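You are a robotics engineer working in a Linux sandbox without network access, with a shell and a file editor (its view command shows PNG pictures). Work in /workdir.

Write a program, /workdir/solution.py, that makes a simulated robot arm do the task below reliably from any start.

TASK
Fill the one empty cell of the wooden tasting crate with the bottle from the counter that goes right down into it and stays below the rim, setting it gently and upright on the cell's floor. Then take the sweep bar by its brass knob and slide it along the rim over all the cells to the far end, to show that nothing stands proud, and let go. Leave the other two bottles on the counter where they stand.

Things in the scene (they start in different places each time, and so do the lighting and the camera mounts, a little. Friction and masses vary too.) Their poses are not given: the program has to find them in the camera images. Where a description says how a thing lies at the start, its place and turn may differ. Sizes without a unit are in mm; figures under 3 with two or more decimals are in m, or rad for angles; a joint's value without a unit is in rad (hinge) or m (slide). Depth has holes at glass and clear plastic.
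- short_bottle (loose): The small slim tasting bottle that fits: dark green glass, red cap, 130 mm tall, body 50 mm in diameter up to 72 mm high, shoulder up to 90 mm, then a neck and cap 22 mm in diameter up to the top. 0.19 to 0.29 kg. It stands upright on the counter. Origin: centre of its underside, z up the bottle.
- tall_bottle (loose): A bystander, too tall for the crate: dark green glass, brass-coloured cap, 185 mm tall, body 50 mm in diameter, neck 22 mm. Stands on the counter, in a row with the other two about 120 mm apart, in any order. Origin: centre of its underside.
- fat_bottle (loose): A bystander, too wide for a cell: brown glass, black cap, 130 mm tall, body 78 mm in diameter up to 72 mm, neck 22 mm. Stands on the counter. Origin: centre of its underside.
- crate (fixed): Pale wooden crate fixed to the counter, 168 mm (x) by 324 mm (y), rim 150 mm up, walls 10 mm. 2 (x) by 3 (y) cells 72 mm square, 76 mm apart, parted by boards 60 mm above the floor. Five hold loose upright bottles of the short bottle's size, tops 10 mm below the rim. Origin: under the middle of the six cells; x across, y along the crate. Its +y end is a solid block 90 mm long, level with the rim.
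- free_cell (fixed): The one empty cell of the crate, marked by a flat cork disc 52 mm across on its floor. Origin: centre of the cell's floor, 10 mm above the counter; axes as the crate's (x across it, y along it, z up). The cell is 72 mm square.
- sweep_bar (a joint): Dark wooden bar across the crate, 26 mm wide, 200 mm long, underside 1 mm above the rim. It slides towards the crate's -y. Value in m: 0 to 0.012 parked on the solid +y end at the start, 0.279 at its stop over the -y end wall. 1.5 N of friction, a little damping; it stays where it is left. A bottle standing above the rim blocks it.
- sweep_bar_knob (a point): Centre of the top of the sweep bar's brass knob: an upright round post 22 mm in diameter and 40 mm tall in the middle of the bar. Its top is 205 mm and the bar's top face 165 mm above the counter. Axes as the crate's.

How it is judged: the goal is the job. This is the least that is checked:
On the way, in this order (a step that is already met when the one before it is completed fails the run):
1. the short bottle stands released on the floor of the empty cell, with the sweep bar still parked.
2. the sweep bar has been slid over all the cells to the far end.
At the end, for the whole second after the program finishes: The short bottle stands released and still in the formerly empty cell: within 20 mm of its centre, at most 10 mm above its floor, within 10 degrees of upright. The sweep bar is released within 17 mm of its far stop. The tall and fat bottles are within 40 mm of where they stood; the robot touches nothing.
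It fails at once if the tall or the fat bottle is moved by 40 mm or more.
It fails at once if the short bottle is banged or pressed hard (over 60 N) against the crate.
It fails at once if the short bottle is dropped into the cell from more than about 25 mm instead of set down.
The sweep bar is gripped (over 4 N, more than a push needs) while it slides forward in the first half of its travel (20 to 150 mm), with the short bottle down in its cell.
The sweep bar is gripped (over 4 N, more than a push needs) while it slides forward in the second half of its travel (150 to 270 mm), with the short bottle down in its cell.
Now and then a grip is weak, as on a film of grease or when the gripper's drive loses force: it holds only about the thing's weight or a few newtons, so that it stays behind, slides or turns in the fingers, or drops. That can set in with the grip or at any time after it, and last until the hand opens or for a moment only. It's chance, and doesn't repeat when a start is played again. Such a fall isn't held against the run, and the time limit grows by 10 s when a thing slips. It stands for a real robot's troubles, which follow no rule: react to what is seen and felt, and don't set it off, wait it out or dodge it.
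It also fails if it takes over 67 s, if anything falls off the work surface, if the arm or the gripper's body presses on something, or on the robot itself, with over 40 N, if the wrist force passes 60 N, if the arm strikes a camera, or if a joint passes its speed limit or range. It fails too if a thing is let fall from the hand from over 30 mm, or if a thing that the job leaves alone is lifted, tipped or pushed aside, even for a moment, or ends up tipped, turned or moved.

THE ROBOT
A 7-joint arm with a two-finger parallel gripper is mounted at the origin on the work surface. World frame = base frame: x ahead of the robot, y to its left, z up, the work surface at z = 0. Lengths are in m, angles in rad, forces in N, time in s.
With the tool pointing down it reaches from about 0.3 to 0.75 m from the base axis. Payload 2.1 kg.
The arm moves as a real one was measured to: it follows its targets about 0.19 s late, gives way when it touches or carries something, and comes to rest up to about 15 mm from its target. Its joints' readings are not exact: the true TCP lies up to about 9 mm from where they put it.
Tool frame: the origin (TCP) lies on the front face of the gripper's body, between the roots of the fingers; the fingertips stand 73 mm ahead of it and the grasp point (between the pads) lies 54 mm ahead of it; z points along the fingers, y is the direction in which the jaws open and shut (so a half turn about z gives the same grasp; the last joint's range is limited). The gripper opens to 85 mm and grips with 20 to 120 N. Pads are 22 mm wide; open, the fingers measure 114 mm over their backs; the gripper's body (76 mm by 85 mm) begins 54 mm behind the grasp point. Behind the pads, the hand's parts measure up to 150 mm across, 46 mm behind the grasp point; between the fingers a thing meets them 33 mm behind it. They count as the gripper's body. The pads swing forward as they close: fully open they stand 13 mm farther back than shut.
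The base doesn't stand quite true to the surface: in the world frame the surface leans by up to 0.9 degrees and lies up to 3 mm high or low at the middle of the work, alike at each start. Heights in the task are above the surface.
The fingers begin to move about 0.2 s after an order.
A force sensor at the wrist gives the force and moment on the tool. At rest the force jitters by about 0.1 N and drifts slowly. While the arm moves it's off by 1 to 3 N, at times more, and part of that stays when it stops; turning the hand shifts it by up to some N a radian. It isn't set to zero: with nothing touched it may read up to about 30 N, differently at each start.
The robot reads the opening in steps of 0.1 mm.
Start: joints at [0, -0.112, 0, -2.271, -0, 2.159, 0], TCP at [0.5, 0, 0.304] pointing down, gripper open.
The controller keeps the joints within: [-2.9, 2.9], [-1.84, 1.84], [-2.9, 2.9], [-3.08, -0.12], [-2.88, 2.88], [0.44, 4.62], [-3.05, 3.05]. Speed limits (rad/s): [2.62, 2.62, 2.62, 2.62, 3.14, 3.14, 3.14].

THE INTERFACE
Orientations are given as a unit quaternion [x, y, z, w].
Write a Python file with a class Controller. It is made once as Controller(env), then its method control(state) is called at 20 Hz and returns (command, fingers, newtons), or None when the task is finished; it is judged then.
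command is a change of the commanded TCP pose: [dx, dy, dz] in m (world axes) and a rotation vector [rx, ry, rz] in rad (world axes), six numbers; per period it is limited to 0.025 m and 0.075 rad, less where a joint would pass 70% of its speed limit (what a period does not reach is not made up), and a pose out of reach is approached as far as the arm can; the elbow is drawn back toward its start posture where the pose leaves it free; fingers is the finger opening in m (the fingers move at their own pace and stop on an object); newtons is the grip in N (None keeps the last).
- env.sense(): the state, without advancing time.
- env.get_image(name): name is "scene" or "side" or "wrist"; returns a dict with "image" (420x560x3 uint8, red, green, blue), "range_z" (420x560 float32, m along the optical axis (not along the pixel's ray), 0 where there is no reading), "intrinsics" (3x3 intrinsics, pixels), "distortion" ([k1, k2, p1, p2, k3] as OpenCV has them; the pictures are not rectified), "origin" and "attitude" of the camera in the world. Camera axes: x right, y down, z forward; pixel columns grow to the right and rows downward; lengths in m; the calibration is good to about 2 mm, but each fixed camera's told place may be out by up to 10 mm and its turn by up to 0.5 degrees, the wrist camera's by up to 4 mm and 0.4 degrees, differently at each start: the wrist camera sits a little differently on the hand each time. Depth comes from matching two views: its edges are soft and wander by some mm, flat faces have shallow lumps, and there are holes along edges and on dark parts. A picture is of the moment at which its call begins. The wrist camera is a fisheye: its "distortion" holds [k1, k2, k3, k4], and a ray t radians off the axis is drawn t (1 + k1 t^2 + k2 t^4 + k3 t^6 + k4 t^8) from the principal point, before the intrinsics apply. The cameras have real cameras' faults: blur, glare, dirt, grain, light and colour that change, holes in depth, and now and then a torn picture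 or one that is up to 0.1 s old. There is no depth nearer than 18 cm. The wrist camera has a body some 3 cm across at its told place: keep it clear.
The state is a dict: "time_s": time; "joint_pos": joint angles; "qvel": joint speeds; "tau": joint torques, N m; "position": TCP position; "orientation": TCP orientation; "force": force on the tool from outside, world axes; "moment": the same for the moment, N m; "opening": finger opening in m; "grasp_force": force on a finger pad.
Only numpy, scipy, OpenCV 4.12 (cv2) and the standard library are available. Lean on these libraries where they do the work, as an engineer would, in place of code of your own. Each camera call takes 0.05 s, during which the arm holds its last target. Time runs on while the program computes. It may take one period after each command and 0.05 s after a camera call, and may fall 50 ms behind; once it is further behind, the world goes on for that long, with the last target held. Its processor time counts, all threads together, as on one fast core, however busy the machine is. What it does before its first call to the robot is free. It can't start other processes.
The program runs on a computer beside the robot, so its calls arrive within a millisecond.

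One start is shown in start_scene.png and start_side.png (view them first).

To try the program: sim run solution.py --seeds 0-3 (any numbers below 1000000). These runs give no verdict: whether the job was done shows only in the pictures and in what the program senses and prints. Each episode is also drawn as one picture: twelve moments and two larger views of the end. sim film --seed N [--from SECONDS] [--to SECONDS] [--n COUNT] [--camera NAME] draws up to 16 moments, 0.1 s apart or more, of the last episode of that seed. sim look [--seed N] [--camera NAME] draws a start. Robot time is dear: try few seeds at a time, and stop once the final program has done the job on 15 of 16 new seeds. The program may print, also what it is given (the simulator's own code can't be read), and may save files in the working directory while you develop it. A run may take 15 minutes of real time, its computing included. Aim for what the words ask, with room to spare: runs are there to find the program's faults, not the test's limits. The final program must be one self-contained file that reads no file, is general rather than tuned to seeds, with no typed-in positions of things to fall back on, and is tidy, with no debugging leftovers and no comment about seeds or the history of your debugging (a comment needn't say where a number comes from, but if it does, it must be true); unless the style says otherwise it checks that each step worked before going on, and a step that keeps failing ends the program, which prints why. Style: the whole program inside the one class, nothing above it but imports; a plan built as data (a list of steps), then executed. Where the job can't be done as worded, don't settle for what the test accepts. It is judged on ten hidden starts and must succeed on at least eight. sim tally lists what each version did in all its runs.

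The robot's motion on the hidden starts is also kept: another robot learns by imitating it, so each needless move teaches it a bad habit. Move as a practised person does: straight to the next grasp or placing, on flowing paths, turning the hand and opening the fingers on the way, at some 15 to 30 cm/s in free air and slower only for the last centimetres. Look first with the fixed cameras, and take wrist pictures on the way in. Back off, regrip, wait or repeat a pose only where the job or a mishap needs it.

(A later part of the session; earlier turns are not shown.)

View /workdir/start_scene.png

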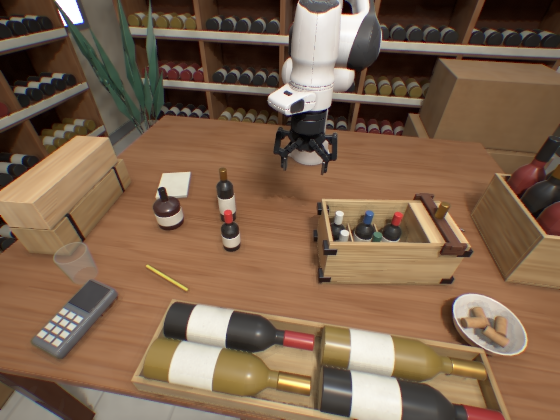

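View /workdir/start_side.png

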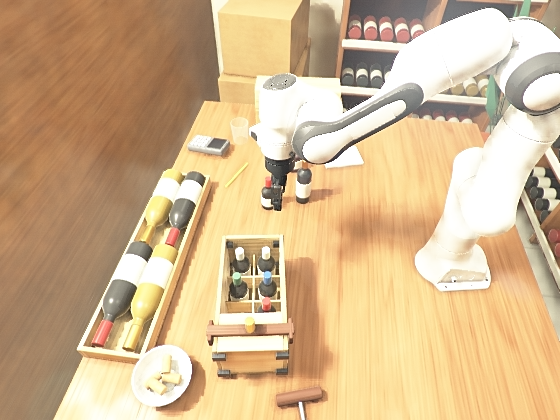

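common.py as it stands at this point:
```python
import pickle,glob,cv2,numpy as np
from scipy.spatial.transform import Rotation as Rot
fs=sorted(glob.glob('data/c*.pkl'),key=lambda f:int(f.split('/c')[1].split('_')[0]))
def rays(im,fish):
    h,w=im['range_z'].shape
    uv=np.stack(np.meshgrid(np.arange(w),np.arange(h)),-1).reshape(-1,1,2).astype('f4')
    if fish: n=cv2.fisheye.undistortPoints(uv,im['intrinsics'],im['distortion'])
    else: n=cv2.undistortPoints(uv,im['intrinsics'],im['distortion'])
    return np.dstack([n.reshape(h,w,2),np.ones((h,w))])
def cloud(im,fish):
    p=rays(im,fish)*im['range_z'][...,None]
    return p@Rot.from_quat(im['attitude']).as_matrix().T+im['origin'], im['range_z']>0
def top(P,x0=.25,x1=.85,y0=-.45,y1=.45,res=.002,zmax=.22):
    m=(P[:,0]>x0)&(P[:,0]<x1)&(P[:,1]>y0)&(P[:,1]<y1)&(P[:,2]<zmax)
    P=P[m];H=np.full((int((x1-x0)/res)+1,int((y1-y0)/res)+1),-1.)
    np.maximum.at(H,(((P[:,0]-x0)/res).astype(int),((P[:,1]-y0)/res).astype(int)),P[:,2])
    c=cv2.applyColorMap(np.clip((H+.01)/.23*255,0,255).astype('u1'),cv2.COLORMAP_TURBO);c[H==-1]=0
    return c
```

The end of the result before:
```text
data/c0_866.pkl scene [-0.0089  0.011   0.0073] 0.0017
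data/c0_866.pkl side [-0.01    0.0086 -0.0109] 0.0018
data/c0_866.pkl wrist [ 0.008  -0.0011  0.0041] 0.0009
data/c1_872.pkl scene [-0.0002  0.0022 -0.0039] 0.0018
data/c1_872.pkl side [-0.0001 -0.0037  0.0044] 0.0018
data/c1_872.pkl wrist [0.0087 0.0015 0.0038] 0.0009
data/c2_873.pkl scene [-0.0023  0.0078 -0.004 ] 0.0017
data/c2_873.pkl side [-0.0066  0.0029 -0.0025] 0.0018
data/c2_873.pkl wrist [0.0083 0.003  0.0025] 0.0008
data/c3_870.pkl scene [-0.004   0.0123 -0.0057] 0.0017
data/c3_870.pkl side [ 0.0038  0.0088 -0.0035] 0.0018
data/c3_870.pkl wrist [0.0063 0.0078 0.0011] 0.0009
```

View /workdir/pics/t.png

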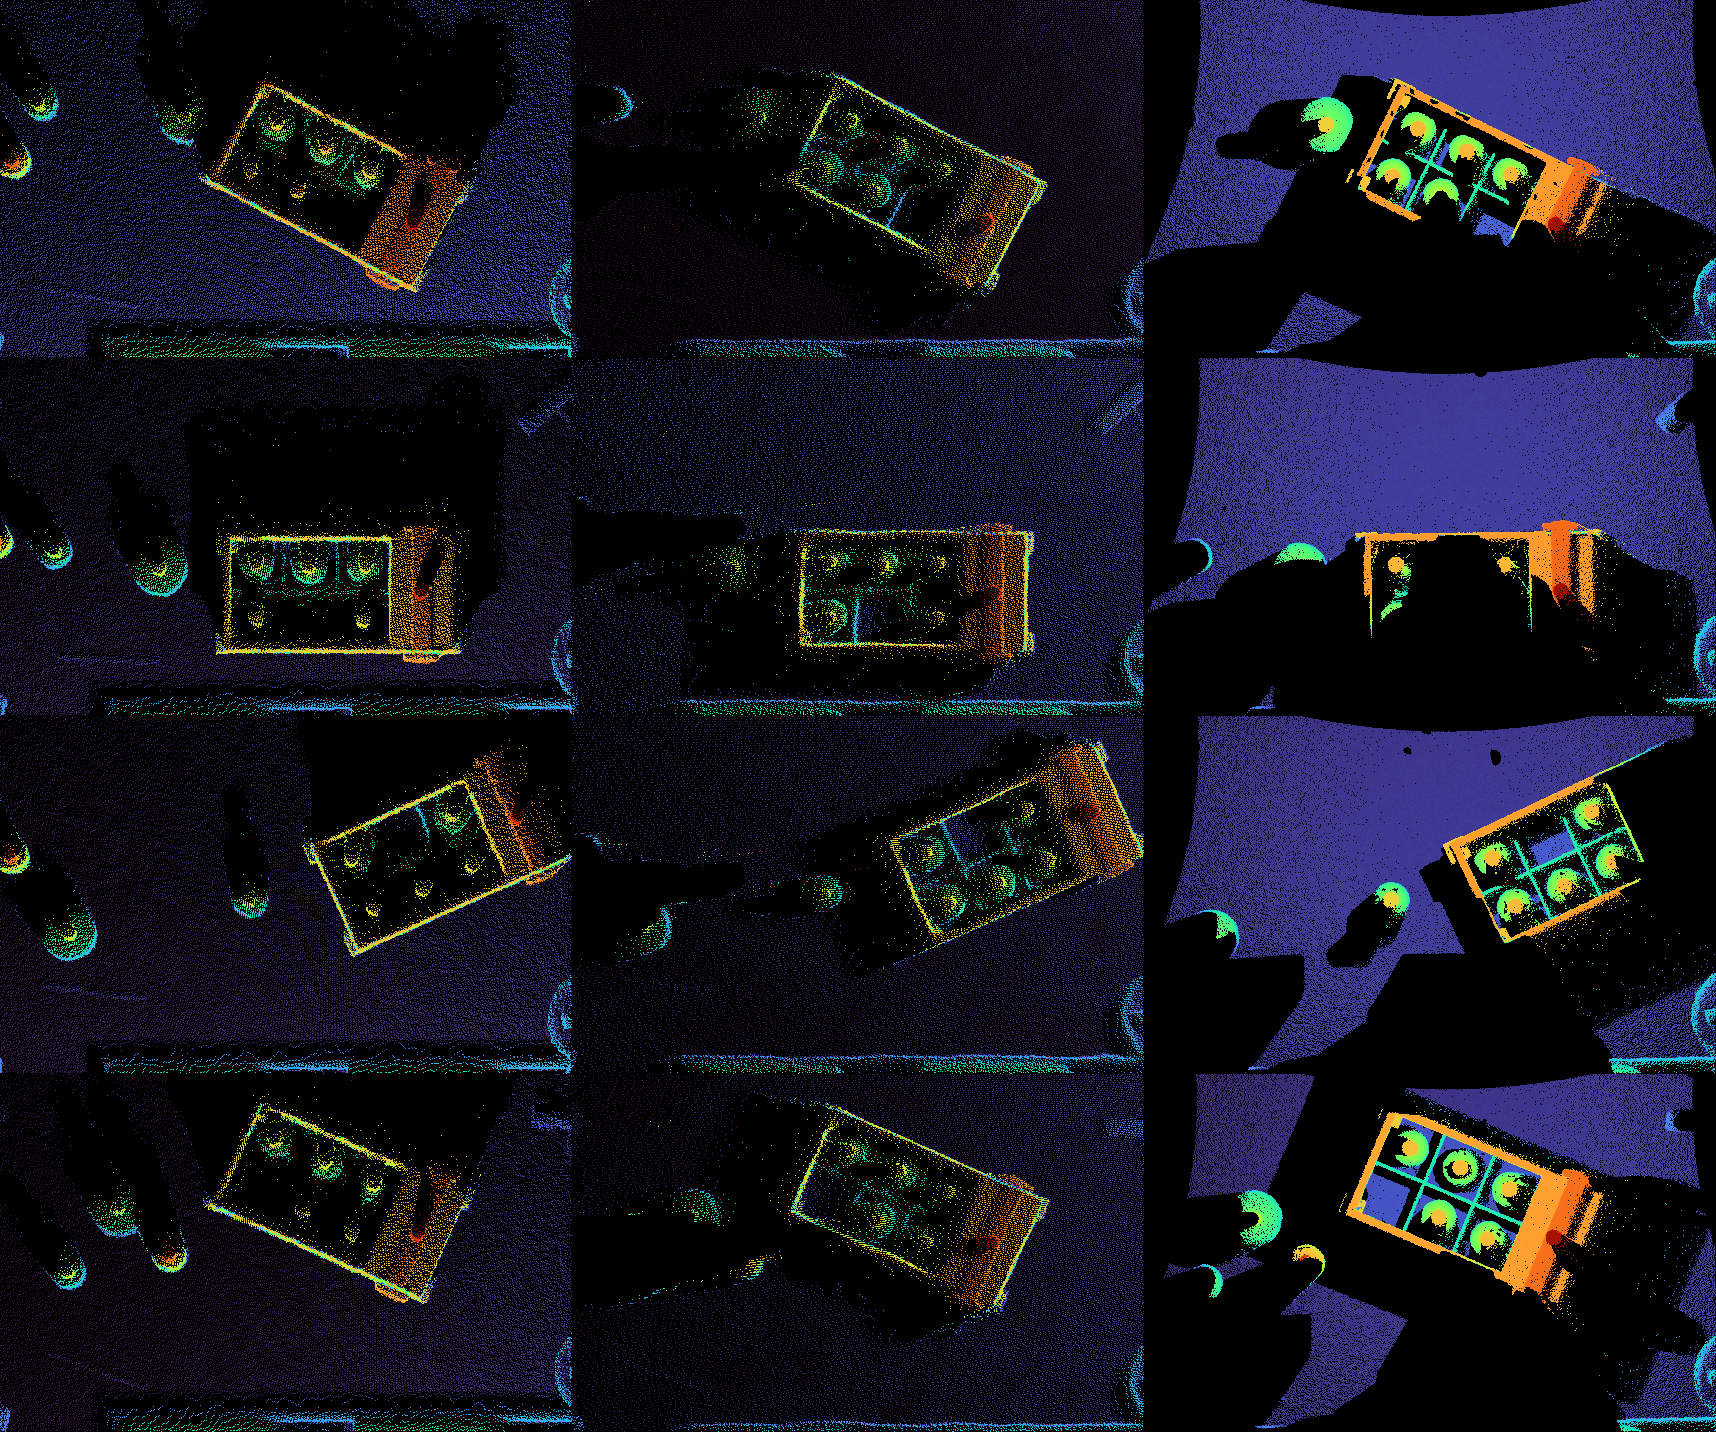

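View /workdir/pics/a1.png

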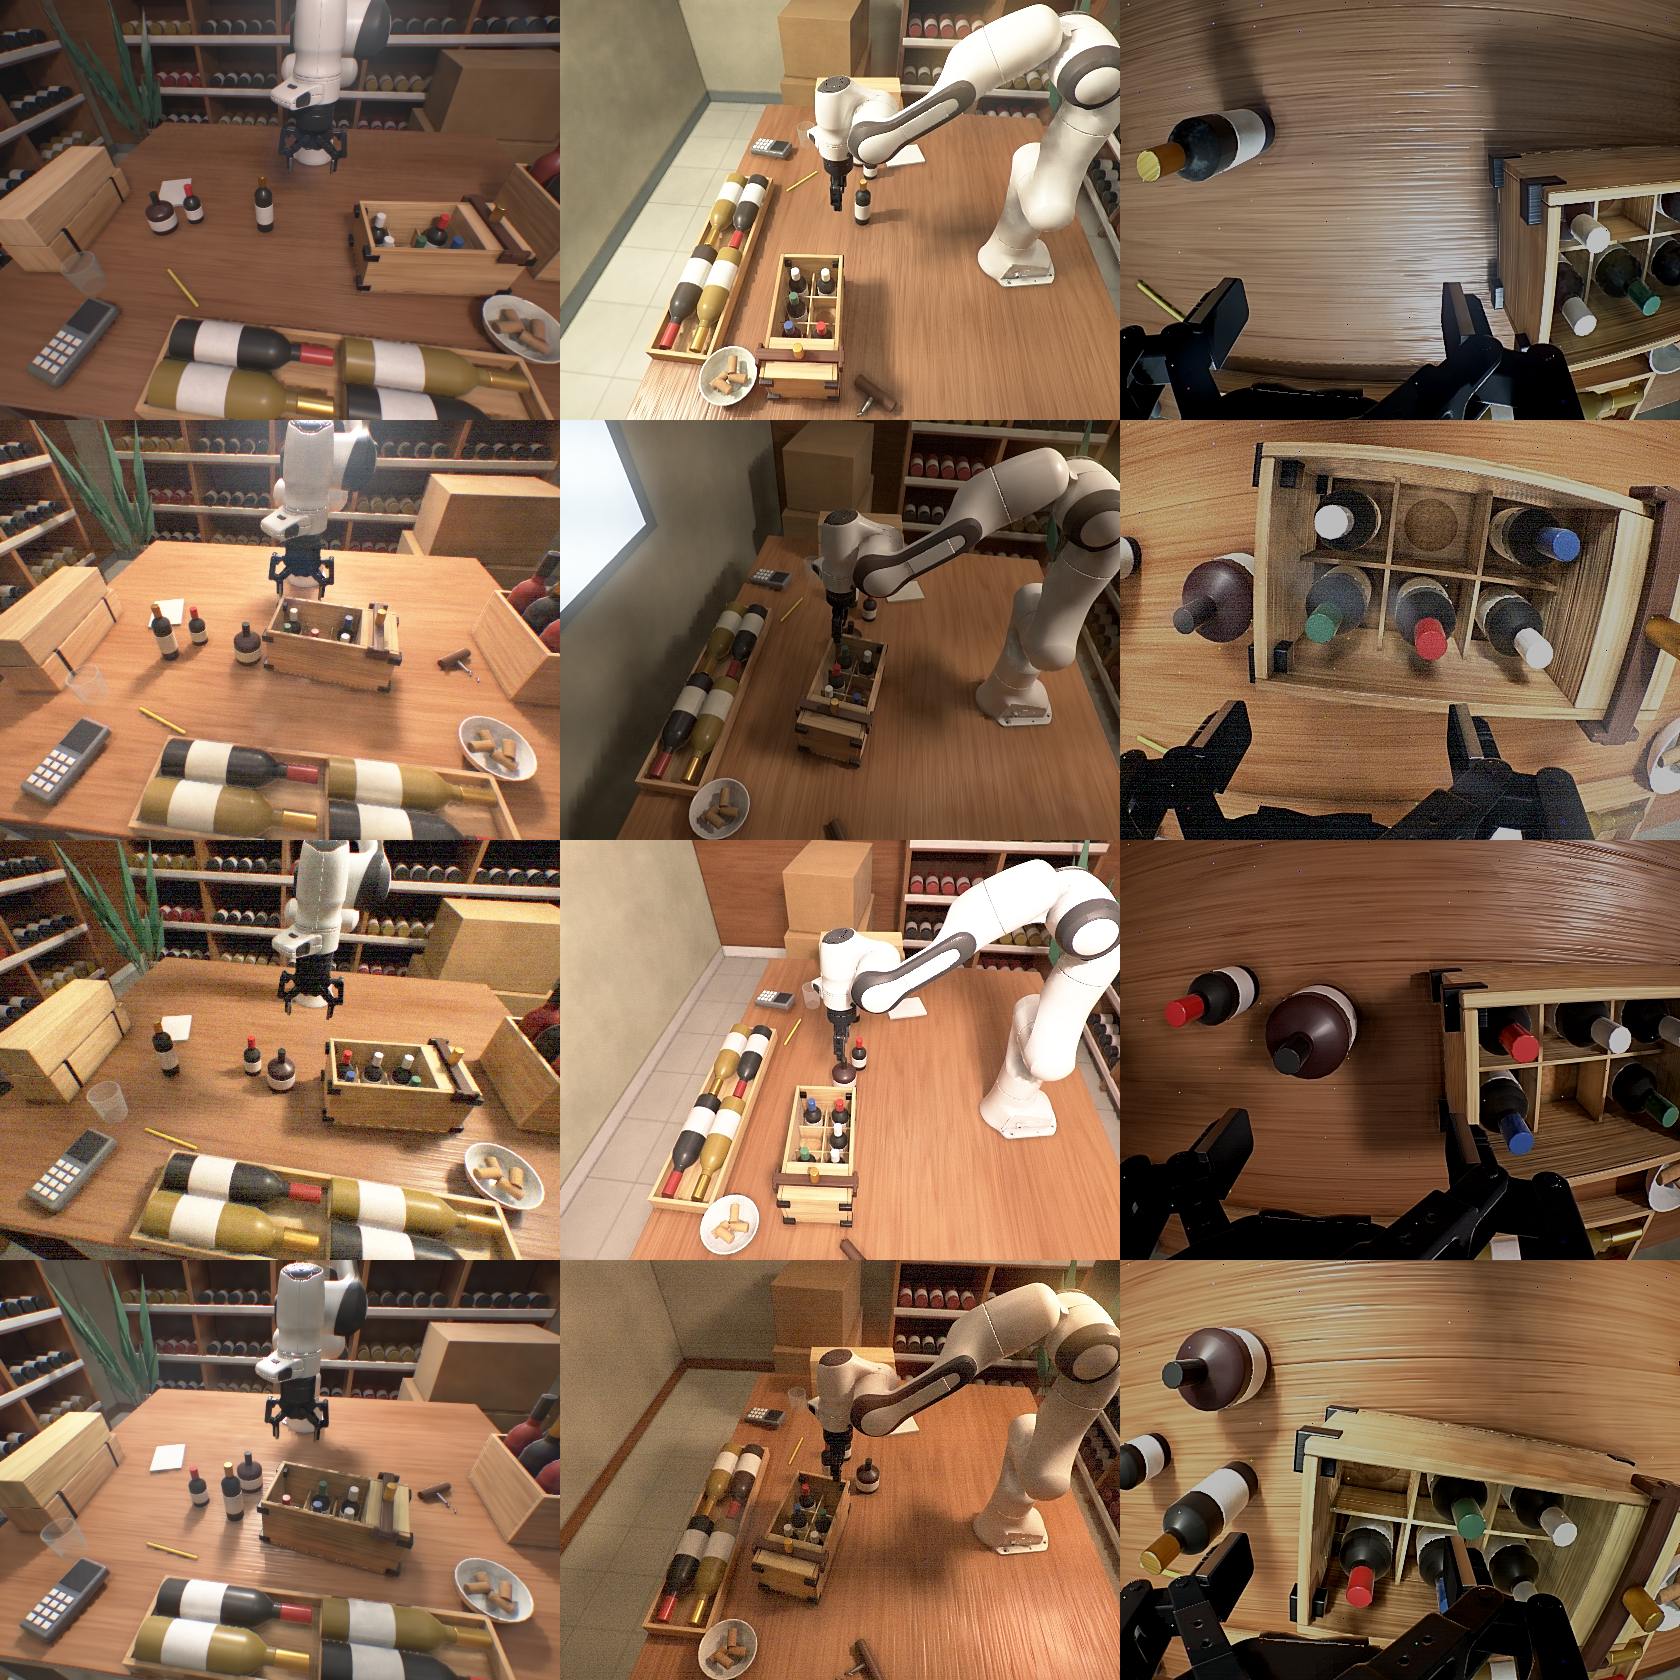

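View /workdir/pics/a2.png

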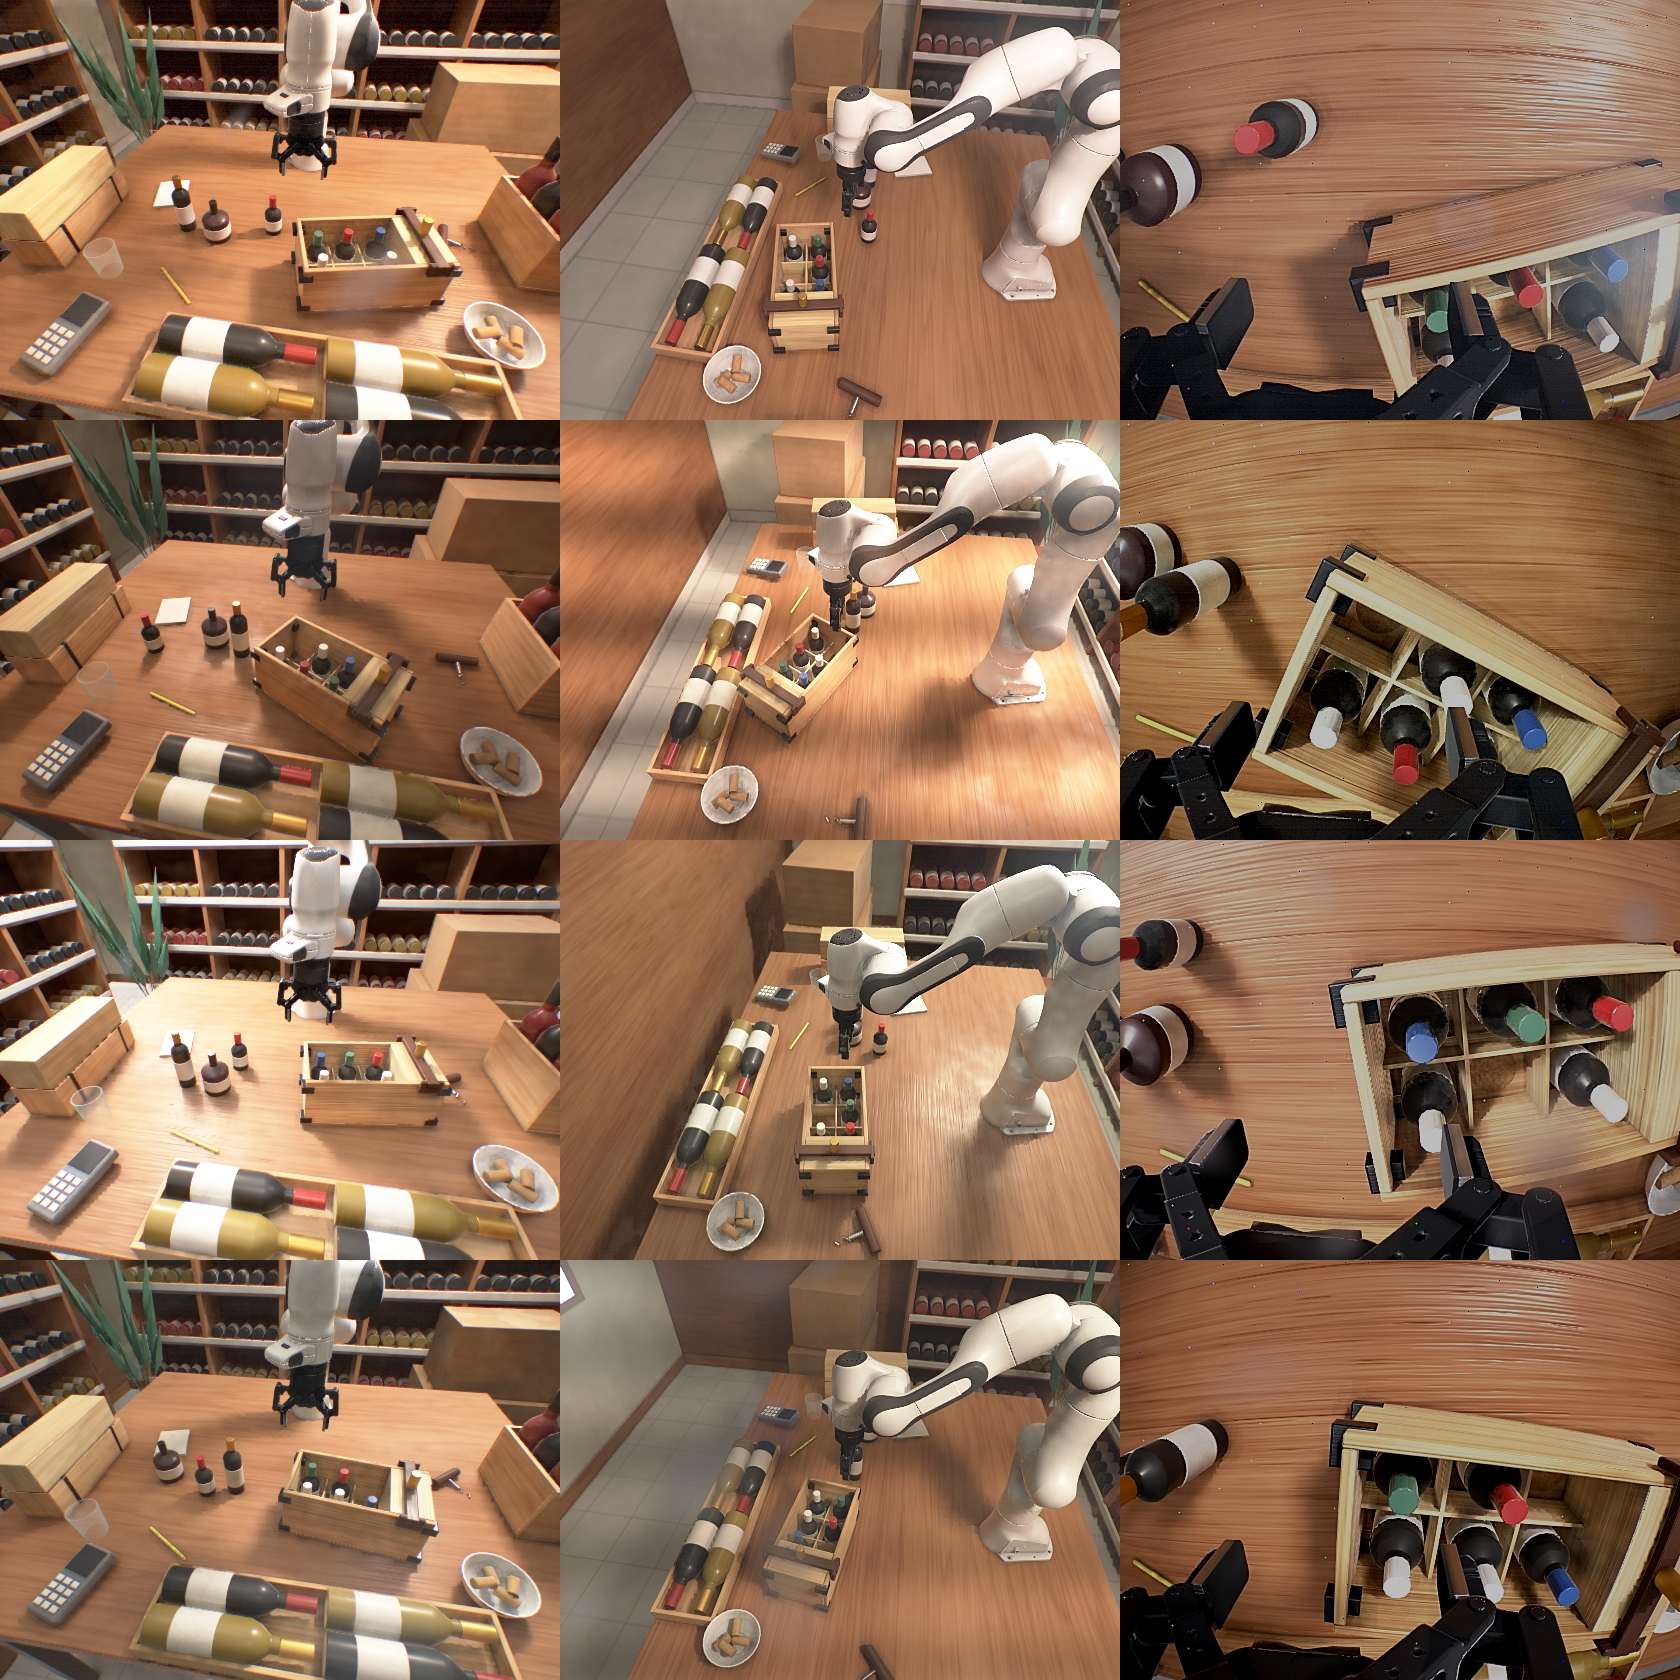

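```bash
cd /workdir; cat > dyn.py <<'E'
import numpy as np, pickle
class Controller:
    def __init__(s, env):
        s.env=env; s.g=s.run(); s.log=[]
    def run(s):
        for d,T in [((0,-.25,0,0,0,.4),1.5),((0,0,-.03,0,0,0),.6),((0,0,.1,0,0,0),.8),((.08,.3,0,0,0,-.6),1.6),((0,0,-.06,0,0,0),1.),((.004,0,0,0,0,0),.2),((-.004,0,0,0,0,0),.2),((-.004,0,0,0,0,0),.2),((-.004,0,0,0,0,0),.2),((0,-.004,0,0,0,0),.2),((0,-.004,0,0,0,0),.2),((0,-.004,0,0,0,0),.2),((-.15,0,0,0,0,0),1.)]:
            n=int(T/.05);u=np.linspace(0,1,n+1);p=(1-np.cos(np.pi*u))/2
            for k in np.diff(p): yield np.array(d)*k
            for k in range(16): yield np.zeros(6)
    def control(s, st):
        c=next(s.g,None)
        if c is None:
            pickle.dump(s.log,open('/workdir/dyn.pkl','wb'));return None
        s.log.append((st,c));return c,(0.085 if st['time_s']<1 else .05 if st['time_s']<3 else 0),40
E
sim run dyn.py --seeds 0; cat > v3.py <<'E'
from common import *
np.set_printoptions(precision=1,suppress=True,linewidth=200)
L=pickle.load(open('dyn.pkl','rb'));p=np.array([.5,0,.304]);R=Rot.from_quat([1,0,0,0])
for i,(st,c) in enumerate(L):
    if i%3==0: print('%.2f'%st['time_s'],p*1e3,(st['position']-p)*1e3,np.degrees((Rot.from_quat(st['orientation'])*R.inv()).as_rotvec()),st['force']-L[0][0]['force'],st['opening'],round(st['grasp_force'],1))
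    p=p+c[:3];R=Rot.from_rotvec(c[3:])*R
E
python3 v3.py
```

```text
seed 0: ran (19.55 s)
  peaks (forces smoothed over 0.04 s; joint_speed as a share of its limit): {'wrist_N': 1.21, 'joint_speed': 0.36}
seed 0 drawn, picture: /workdir/pics/film_13_0.png
1 run
0.00 [500.   0. 304.] [-0.1  0.  -2.3] [-0.   0.3 -0. ] [0. 0. 0.] 0.08541 0.0
0.15 [500.   -6.1 304. ] [-0.1  6.1 -2.3] [-0.   0.3 -0.6] [ 0.   0.1 -0. ] 0.08541 0.0
0.30 [500.  -23.9 304. ] [-0.1 22.7 -2.3] [ 0.   0.3 -2.1] [-0.2  0.8  0.1] 0.08497199999999999 0.0
0.45 [500.  -51.5 304. ] [-0.3 38.6 -2.3] [ 0.1  0.3 -3.4] [0.2 1.3 0.5] 0.08497199999999999 0.0
0.60 [500.  -86.4 304. ] [-1.6 47.4 -2.6] [ 0.3  0.3 -4.5] [-0.8  0.7  0.1] 0.08497199999999999 0.0
0.75 [ 500. -125.  304.] [-4.2 51.2 -3.1] [ 0.5  0.3 -5.2] [-1.9 -0.3  0.6] 0.08497199999999999 0.0
0.90 [ 500.  -163.6  304. ] [-5.5 51.3 -2.8] [ 0.6  0.1 -5.5] [-1.3 -0.3 -0.3] 0.08497199999999999 0.0
1.05 [ 500.  -198.5  304. ] [-5.9 47.1 -2.4] [ 0.5 -0.2 -5.2] [-0.9  0.2  0.3] 0.08497199999999999 0.0
1.20 [ 500.  -226.1  304. ] [-5.8 38.4 -2.6] [ 0.2 -0.4 -4.4] [-0.4  0.5 -0.3] 0.08497199999999999 0.0
1.35 [ 500.  -243.9  304. ] [-5.3 25.9 -3.3] [-0.3 -0.5 -3.3] [-1.7  0.2 -1.1] 0.065846 0.0
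1.50 [ 500. -250.  304.] [-4.3 11.2 -4.2] [-0.6 -0.5 -1.9] [-1.2 -0.  -0.1] 0.050078 0.0
1.65 [ 500. -250.  304.] [-3.1  1.5 -5.2] [-0.8 -0.4 -1. ] [-1.2 -0.1  0.2] 0.049932 0.0
1.80 [ 500. -250.  304.] [-2.1  0.2 -5.4] [-0.8 -0.3 -0.7] [-1.4  0.1 -0.2] 0.049932 0.0
1.95 [ 500. -250.  304.] [-1.5  1.2 -5.2] [-0.8 -0.3 -0.6] [-1.1  0.2 -0.2] 0.049932 0.0
2.10 [ 500. -250.  304.] [-1.2  1.6 -5.1] [-0.8 -0.4 -0.6] [-1.4  0.2 -0.2] 0.049932 0.0
2.25 [ 500. -250.  304.] [-1.3  1.5 -5.2] [-0.8 -0.4 -0.6] [-1.5  0.2 -0.3] 0.049932 0.0
2.40 [ 500.  -250.   301.6] [-1.3  1.4 -2.8] [-0.8 -0.4 -0.6] [-1.5  0.3 -0.2] 0.049932 0.0
2.55 [ 500.  -250.   291.1] [-1.4  1.4  7. ] [-0.7 -0.3 -0.6] [-1.5  0.1  0.1] 0.049932 0.0
2.70 [ 500.  -250.   279.2] [-1.7  1.5 14. ] [-0.5  0.2 -0.6] [-1.5  0.4  0. ] 0.049932 0.0
2.85 [ 500. -250.  274.] [-2.   1.5  8.9] [-0.3  0.9 -0.6] [-1.3 -0.4  0.3] 0.049932 0.0
3.00 [ 500. -250.  274.] [-1.6  1.3 -0.5] [-0.2  1.2 -0.6] [-1.7 -0.5 -0.4] 0.049932 0.0
3.15 [ 500. -250.  274.] [-1.4  1.2 -3.2] [-0.2  1.3 -0.6] [-1.2 -0.  -0.5] 0.049932 0.0
3.30 [ 500. -250.  274.] [-1.2  1.1 -3.2] [-0.2  1.3 -0.6] [-1.4  0.  -0.2] 0.036792 0.0
3.45 [ 500. -250.  274.] [-1.2  1.1 -3.2] [-0.1  1.3 -0.6] [-1.4  0.  -0. ] 0.014162 0.0
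3.60 [ 500. -250.  274.] [-1.2  1.2 -3.2] [-0.1  1.3 -0.6] [-1.6  0.1 -0.1] 0.0 0.0
3.75 [ 500.  -250.   277.8] [-1.2  1.2 -7.1] [-0.1  1.2 -0.6] [-1.4  0.1 -0.1] 0.0 0.0
3.90 [ 500.  -250.   296.2] [ -0.9   1.1 -25.1] [-0.1  1.2 -0.6] [-1.5 -0.1 -0.9] 0.0 0.0
4.05 [ 500. -250.  324.] [  2.   -0.1 -44.4] [-0.3  0.5 -0.5] [-1.3 -0.  -1.2] 0.0 0.0
4.20 [ 500.  -250.   351.8] [  3.7  -0.7 -48.9] [-0.3  0.3 -0.5] [-0.8 -0.6 -0.2] 0.0 0.0
4.35 [ 500.  -250.   370.2] [  3.9  -0.5 -35.5] [-0.3 -0.1 -0.5] [-1.2 -0.6 -0.3] 0.0 0.0
4.50 [ 500. -250.  374.] [  3.1  -0.  -13.6] [-0.3 -0.4 -0.5] [-1.4  0.1  0.7] 0.0 0.0
4.65 [ 500. -250.  374.] [ 2.7  0.2 -3.9] [-0.4 -0.6 -0.5] [-1.5  0.1  0.6] 0.0 0.0
4.80 [ 500. -250.  374.] [ 2.4  0.5 -4. ] [-0.3 -0.6 -0.5] [-1.5  0.  -0.3] 0.0 0.0
4.95 [ 500. -250.  374.] [ 2.3  0.6 -4. ] [-0.3 -0.5 -0.5] [-1.4  0.1 -0.2] 0.0 0.0
5.10 [ 500. -250.  374.] [ 2.3  0.6 -4. ] [-0.3 -0.5 -0.5] [-1.5  0.  -0.2] 0.0 0.0
5.25 [ 500. -250.  374.] [ 2.3  0.6 -4. ] [-0.3 -0.5 -0.5] [-1.6 -0.2 -0.2] 0.0 0.0
5.40 [ 501.7 -243.5  374. ] [ 0.6 -5.8 -4. ] [-0.3 -0.5  0.2] [-1.7 -0.  -0.3] 0.0 0.0
5.55 [ 506.7 -224.7  374. ] [ -3.1 -21.6  -4.1] [-0.3 -0.5  2.4] [-1.8 -0.5  0.6] 0.0 0.0
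5.70 [ 514.6 -195.2  374. ] [ -5.5 -38.8  -4.4] [-0.2 -0.4  4.2] [-1.7 -1.2  0.5] 0.0 0.0
5.85 [ 524.7 -157.4  374. ] [ -5.6 -51.1  -5.8] [-0.1 -0.3  5.6] [-1.2 -1.3 -0.3] 0.0 0.0
6.00 [ 536.1 -114.7  374. ] [ -4.9 -56.   -7. ] [-0.  -0.1  6.7] [0.1 0.2 0.8] 0.0 0.0
6.15 [547.8 -70.7 374. ] [ -5.  -55.3  -6.9] [-0.  -0.1  7.2] [-1.   0.2  0.7] 0.0 0.0
6.30 [558.9 -29.3 374. ] [ -7.3 -50.3  -6.9] [-0.  -0.1  7.1] [-1.2 -1.1 -0. ] 0.0 0.0
6.45 [568.3   6.1 374. ] [-11.6 -41.9  -6.2] [-0.  -0.2  6.4] [-0.2  0.7 -0.4] 0.0 0.0
6.60 [575.3  32.3 374. ] [-12.9 -30.7  -4.4] [ 0.1 -0.5  5.1] [-0.4  0.  -0.3] 0.0 0.0
6.75 [579.2  47.1 374. ] [-10.2 -17.3  -3.9] [ 0.4 -0.8  3.5] [0.5 0.3 0.3] 0.0 0.0
6.90 [580.  50. 374.] [-5.6 -3.4 -5. ] [ 0.6 -0.7  1.7] [0.3 0.5 1. ] 0.0 0.0
7.05 [580.  50. 374.] [-2.7  2.1 -6. ] [ 0.8 -0.6  0.9] [ 0.7 -0.   0.2] 0.0 0.0
7.20 [580.  50. 374.] [-1.8  1.5 -6.1] [ 0.8 -0.6  0.6] [ 0.6  0.  -0. ] 0.0 0.0
7.35 [580.  50. 374.] [-1.6  0.4 -5.7] [ 0.8 -0.6  0.5] [ 0.8 -0.1  0.2] 0.0 0.0
7.50 [580.  50. 374.] [-1.5  0.2 -5.6] [ 0.7 -0.6  0.5] [ 0.7 -0.3 -0. ] 0.0 0.0
7.65 [580.  50. 374.] [-1.5  0.4 -5.7] [ 0.7 -0.6  0.5] [ 0.7 -0.2 -0. ] 0.0 0.0
7.80 [580.   50.  370.7] [-1.5  0.5 -2.4] [ 0.7 -0.6  0.5] [ 0.8  0.  -0.1] 0.0 0.0
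7.95 [580.   50.  361.6] [-1.5  0.4  5.7] [ 0.6 -0.5  0.5] [0.6 0.  0.3] 0.0 0.0
8.10 [580.   50.  348.7] [-1.3  0.4 13.9] [0.6 0.  0.5] [0.8 0.1 0.8] 0.0 0.0
8.25 [580.   50.  334.7] [-1.7  0.4 17.3] [0.6 0.7 0.5] [ 0.8 -0.6  0.4] 0.0 0.0
8.40 [580.   50.  322.8] [-1.3  0.5 14.7] [0.7 0.9 0.5] [ 0.6 -0.3  0.6] 0.0 0.0
8.55 [580.   50.  315.5] [-1.2  0.6  8. ] [0.7 1.1 0.5] [ 0.7 -0.3 -0.4] 0.0 0.0
8.70 [580.  50. 314.] [-1.3  0.6  0.1] [0.7 1.2 0.5] [ 0.6 -0.4 -0.3] 0.0 0.0
8.85 [580.  50. 314.] [-1.5  0.6 -3. ] [0.7 1.2 0.5] [ 0.5 -0.  -0.3] 0.0 0.0
9.00 [580.  50. 314.] [-1.3  0.6 -2.9] [0.7 1.2 0.5] [ 0.6 -0.2  0.1] 0.0 0.0
9.15 [580.  50. 314.] [-1.3  0.6 -3. ] [0.6 1.2 0.5] [ 0.6 -0.2  0.1] 0.0 0.0
9.30 [580.  50. 314.] [-1.3  0.5 -3. ] [0.6 1.2 0.5] [ 0.6 -0.2  0.1] 0.0 0.0
9.45 [580.  50. 314.] [-1.3  0.4 -3. ] [0.6 1.2 0.5] [ 0.6 -0.1  0. ] 0.0 0.0
9.60 [583.4  50.  314. ] [-4.6  0.4 -3. ] [0.5 1.2 0.5] [ 0.7 -0.2  0.2] 0.0 0.0
9.75 [584.  50. 314.] [-5.   0.2 -3. ] [0.5 1.1 0.4] [ 0.5 -0.4  0.1] 0.0 0.0
9.90 [584.  50. 314.] [-4.9 -0.  -2.9] [0.5 1.1 0.4] [ 0.5 -0.1  0.1] 0.0 0.0
10.05 [584.  50. 314.] [-4.8 -0.1 -3. ] [0.5 1.1 0.4] [ 0.5 -0.3  0. ] 0.0 0.0
10.20 [584.  50. 314.] [-4.8 -0.1 -3. ] [0.5 1.1 0.4] [ 0.6 -0.3  0.1] 0.0 0.0
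10.35 [584.  50. 314.] [-4.8 -0.1 -3. ] [0.4 1.1 0.4] [ 0.6 -0.3  0. ] 0.0 0.0
10.50 [583.4  50.  314. ] [-4.2 -0.1 -3. ] [0.4 1.1 0.4] [ 0.7 -0.2  0.2] 0.0 0.0
10.65 [580.  50. 314.] [-0.8 -0.1 -3. ] [0.4 1.1 0.4] [ 0.7 -0.2  0.2] 0.0 0.0
10.80 [580.  50. 314.] [-0.8  0.1 -3. ] [0.4 1.1 0.4] [ 0.5 -0.2  0.1] 0.0 0.0
10.95 [580.  50. 314.] [-0.9  0.2 -3. ] [0.4 1.1 0.4] [ 0.6 -0.1  0.1] 0.0 0.0
11.10 [580.  50. 314.] [-0.8  0.1 -3. ] [0.3 1.1 0.4] [ 0.6 -0.3  0.1] 0.0 0.0
11.25 [580.  50. 314.] [-0.8  0.1 -3.1] [0.3 1.1 0.4] [ 0.6 -0.2  0. ] 0.0 0.0
11.40 [580.  50. 314.] [-0.8  0.  -3.1] [0.3 1.1 0.4] [ 0.5 -0.2  0.2] 0.0 0.0
11.55 [578.  50. 314.] [ 1.2  0.  -3.1] [0.3 1.  0.4] [ 0.7 -0.   0.1] 0.0 0.0
11.70 [576.  50. 314.] [ 3.   0.1 -3.2] [0.3 1.1 0.4] [ 0.5 -0.3  0.1] 0.0 0.0
11.85 [576.  50. 314.] [ 2.4  0.2 -4.2] [0.3 1.2 0.4] [ 0.6 -0.3  0. ] 0.0 0.0
12.00 [576.  50. 314.] [ 2.1  0.3 -4.5] [0.2 1.2 0.5] [ 0.8 -0.1 -0.1] 0.0 0.0
12.15 [576.  50. 314.] [ 2.1  0.2 -4.5] [0.2 1.2 0.4] [ 0.8 -0.1 -0.1] 0.0 0.0
12.30 [576.  50. 314.] [ 2.1  0.2 -4.5] [0.2 1.2 0.4] [ 0.7 -0.  -0.2] 0.0 0.0
12.45 [576.  50. 314.] [ 2.1  0.2 -4.5] [0.2 1.2 0.4] [ 0.7 -0.1  0. ] 0.0 0.0
12.60 [572.6  50.  314. ] [ 5.5  0.2 -4.6] [0.2 1.2 0.4] [ 0.9 -0.   0.1] 0.0 0.0
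12.75 [572.  50. 314.] [ 5.3  0.2 -5.4] [0.2 1.3 0.5] [ 0.4 -0.2  0.2] 0.0 0.0
12.90 [572.  50. 314.] [ 4.2  0.3 -6.1] [0.2 1.4 0.5] [ 0.7 -0.  -0. ] 0.0 0.0
13.05 [572.  50. 314.] [ 3.8  0.3 -6. ] [0.2 1.4 0.5] [ 0.8 -0.2  0.1] 0.0 0.0
13.20 [572.  50. 314.] [ 3.7  0.2 -5.8] [0.1 1.3 0.5] [ 0.8 -0.1  0.1] 0.0 0.0
13.35 [572.  50. 314.] [ 3.7  0.2 -5.8] [0.1 1.3 0.5] [ 0.8 -0.2  0.1] 0.0 0.0
13.50 [572.   49.4 314. ] [ 3.7  0.8 -5.8] [0.1 1.3 0.5] [ 0.7 -0.2 -0. ] 0.0 0.0
13.65 [572.  46. 314.] [ 3.7  3.8 -5.8] [0.1 1.3 0.4] [ 0.6  0.  -0.1] 0.0 0.0
13.80 [572.  46. 314.] [ 3.8  1.6 -5.9] [0.1 1.3 0.2] [ 0.5 -0.5  0.1] 0.0 0.0
13.95 [572.  46. 314.] [ 3.8  0.4 -5.9] [0.1 1.3 0.1] [ 0.3 -0.   0.1] 0.0 0.0
14.10 [572.  46. 314.] [ 3.8  0.3 -5.9] [0.1 1.3 0.1] [0.5 0.1 0.2] 0.0 0.0
14.25 [572.  46. 314.] [ 3.7  0.4 -5.8] [0.1 1.3 0.1] [0.5 0.  0.1] 0.0 0.0
14.40 [572.  46. 314.] [ 3.7  0.4 -5.9] [0.1 1.3 0.1] [ 0.6 -0.  -0.1] 0.0 0.0
14.55 [572.  44. 314.] [ 3.7  2.4 -5.9] [0.1 1.3 0.1] [0.5 0.1 0.1] 0.0 0.0
14.70 [572.  42. 314.] [ 3.7  3.5 -5.9] [0.1 1.3 0. ] [ 0.7  0.1 -0.2] 0.0 0.0
14.85 [572.  42. 314.] [ 3.8  1.3 -5.9] [ 0.1  1.3 -0.2] [ 0.6 -0.3 -0.1] 0.0 0.0
15.00 [572.  42. 314.] [ 3.7  0.7 -5.9] [ 0.   1.3 -0.3] [ 0.7 -0.1 -0.1] 0.0 0.0
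15.15 [572.  42. 314.] [ 3.7  0.8 -5.8] [ 0.   1.3 -0.3] [ 0.5 -0.1 -0.1] 0.0 0.0
15.30 [572.  42. 314.] [ 3.7  0.7 -5.8] [ 0.   1.3 -0.3] [ 0.8 -0.1 -0.1] 0.0 0.0
15.45 [572.  42. 314.] [ 3.7  0.8 -5.9] [ 0.   1.3 -0.3] [ 0.8 -0.  -0. ] 0.0 0.0
15.60 [572.   38.6 314. ] [ 3.7  4.1 -5.8] [ 0.   1.3 -0.3] [ 0.7 -0.2  0.1] 0.0 0.0
15.75 [572.  38. 314.] [ 3.7  3.2 -5.9] [ 0.   1.3 -0.4] [ 1.1 -0.2 -0.2] 0.0 0.0
15.90 [572.  38. 314.] [ 3.7  1.6 -5.9] [ 0.   1.3 -0.6] [ 0.7 -0.1 -0.1] 0.0 0.0
16.05 [572.  38. 314.] [ 3.7  1.4 -5.8] [ 0.   1.3 -0.6] [ 0.5  0.  -0.1] 0.0 0.0
16.20 [572.  38. 314.] [ 3.7  1.4 -5.8] [ 0.   1.3 -0.6] [ 0.6  0.1 -0.1] 0.0 0.0
16.35 [572.  38. 314.] [ 3.7  1.4 -5.8] [ 0.   1.3 -0.6] [ 0.6  0.1 -0. ] 0.0 0.0
16.50 [571.1  38.  314. ] [ 4.6  1.4 -5.8] [ 0.   1.3 -0.6] [ 0.6  0.1 -0.2] 0.0 0.0
16.65 [557.7  38.  314. ] [17.4  1.4 -6. ] [ 0.   1.3 -0.6] [1. 0. 0.] 0.0 0.0
16.80 [531.  38. 314.] [37.2  0.9 -7.2] [-0.   1.5 -0.6] [1.9 0.1 0. ] 0.0 0.0
16.95 [497.  38. 314.] [52.5  0.3 -8.3] [-0.1  1.8 -0.5] [ 1.6 -0.7 -0.3] 0.0 0.0
17.10 [463.  38. 314.] [56.8  0.1 -7.4] [-0.2  2.  -0.3] [ 1.8 -0.   0.5] 0.0 0.0
17.25 [436.3  38.  314. ] [48.6 -0.3 -5.3] [-0.3  2.1 -0.1] [ 0.5 -0.3  0.3] 0.0 0.0
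17.40 [422.9  38.  314. ] [30.1 -1.1 -3.5] [-0.4  2.1  0.2] [-0.5 -0.  -0.3] 0.0 0.0
17.55 [422.  38. 314.] [ 9.7 -1.9 -2.4] [-0.4  1.8  0.3] [-0.2  0.4 -0.8] 0.0 0.0
17.70 [422.  38. 314.] [ 1.6 -2.5 -2. ] [-0.4  1.4  0.3] [-0.2 -0.1 -0. ] 0.0 0.0
17.85 [422.  38. 314.] [ 0.7 -2.6 -2.7] [-0.4  1.4  0.3] [ 0.7  0.2 -0.4] 0.0 0.0
18.00 [422.  38. 314.] [ 0.7 -2.6 -2.8] [-0.4  1.3  0.3] [ 0.7  0.1 -0. ] 0.0 0.0
18.15 [422.  38. 314.] [ 0.8 -2.6 -2.8] [-0.4  1.3  0.3] [ 0.8 -0.  -0. ] 0.0 0.0
```

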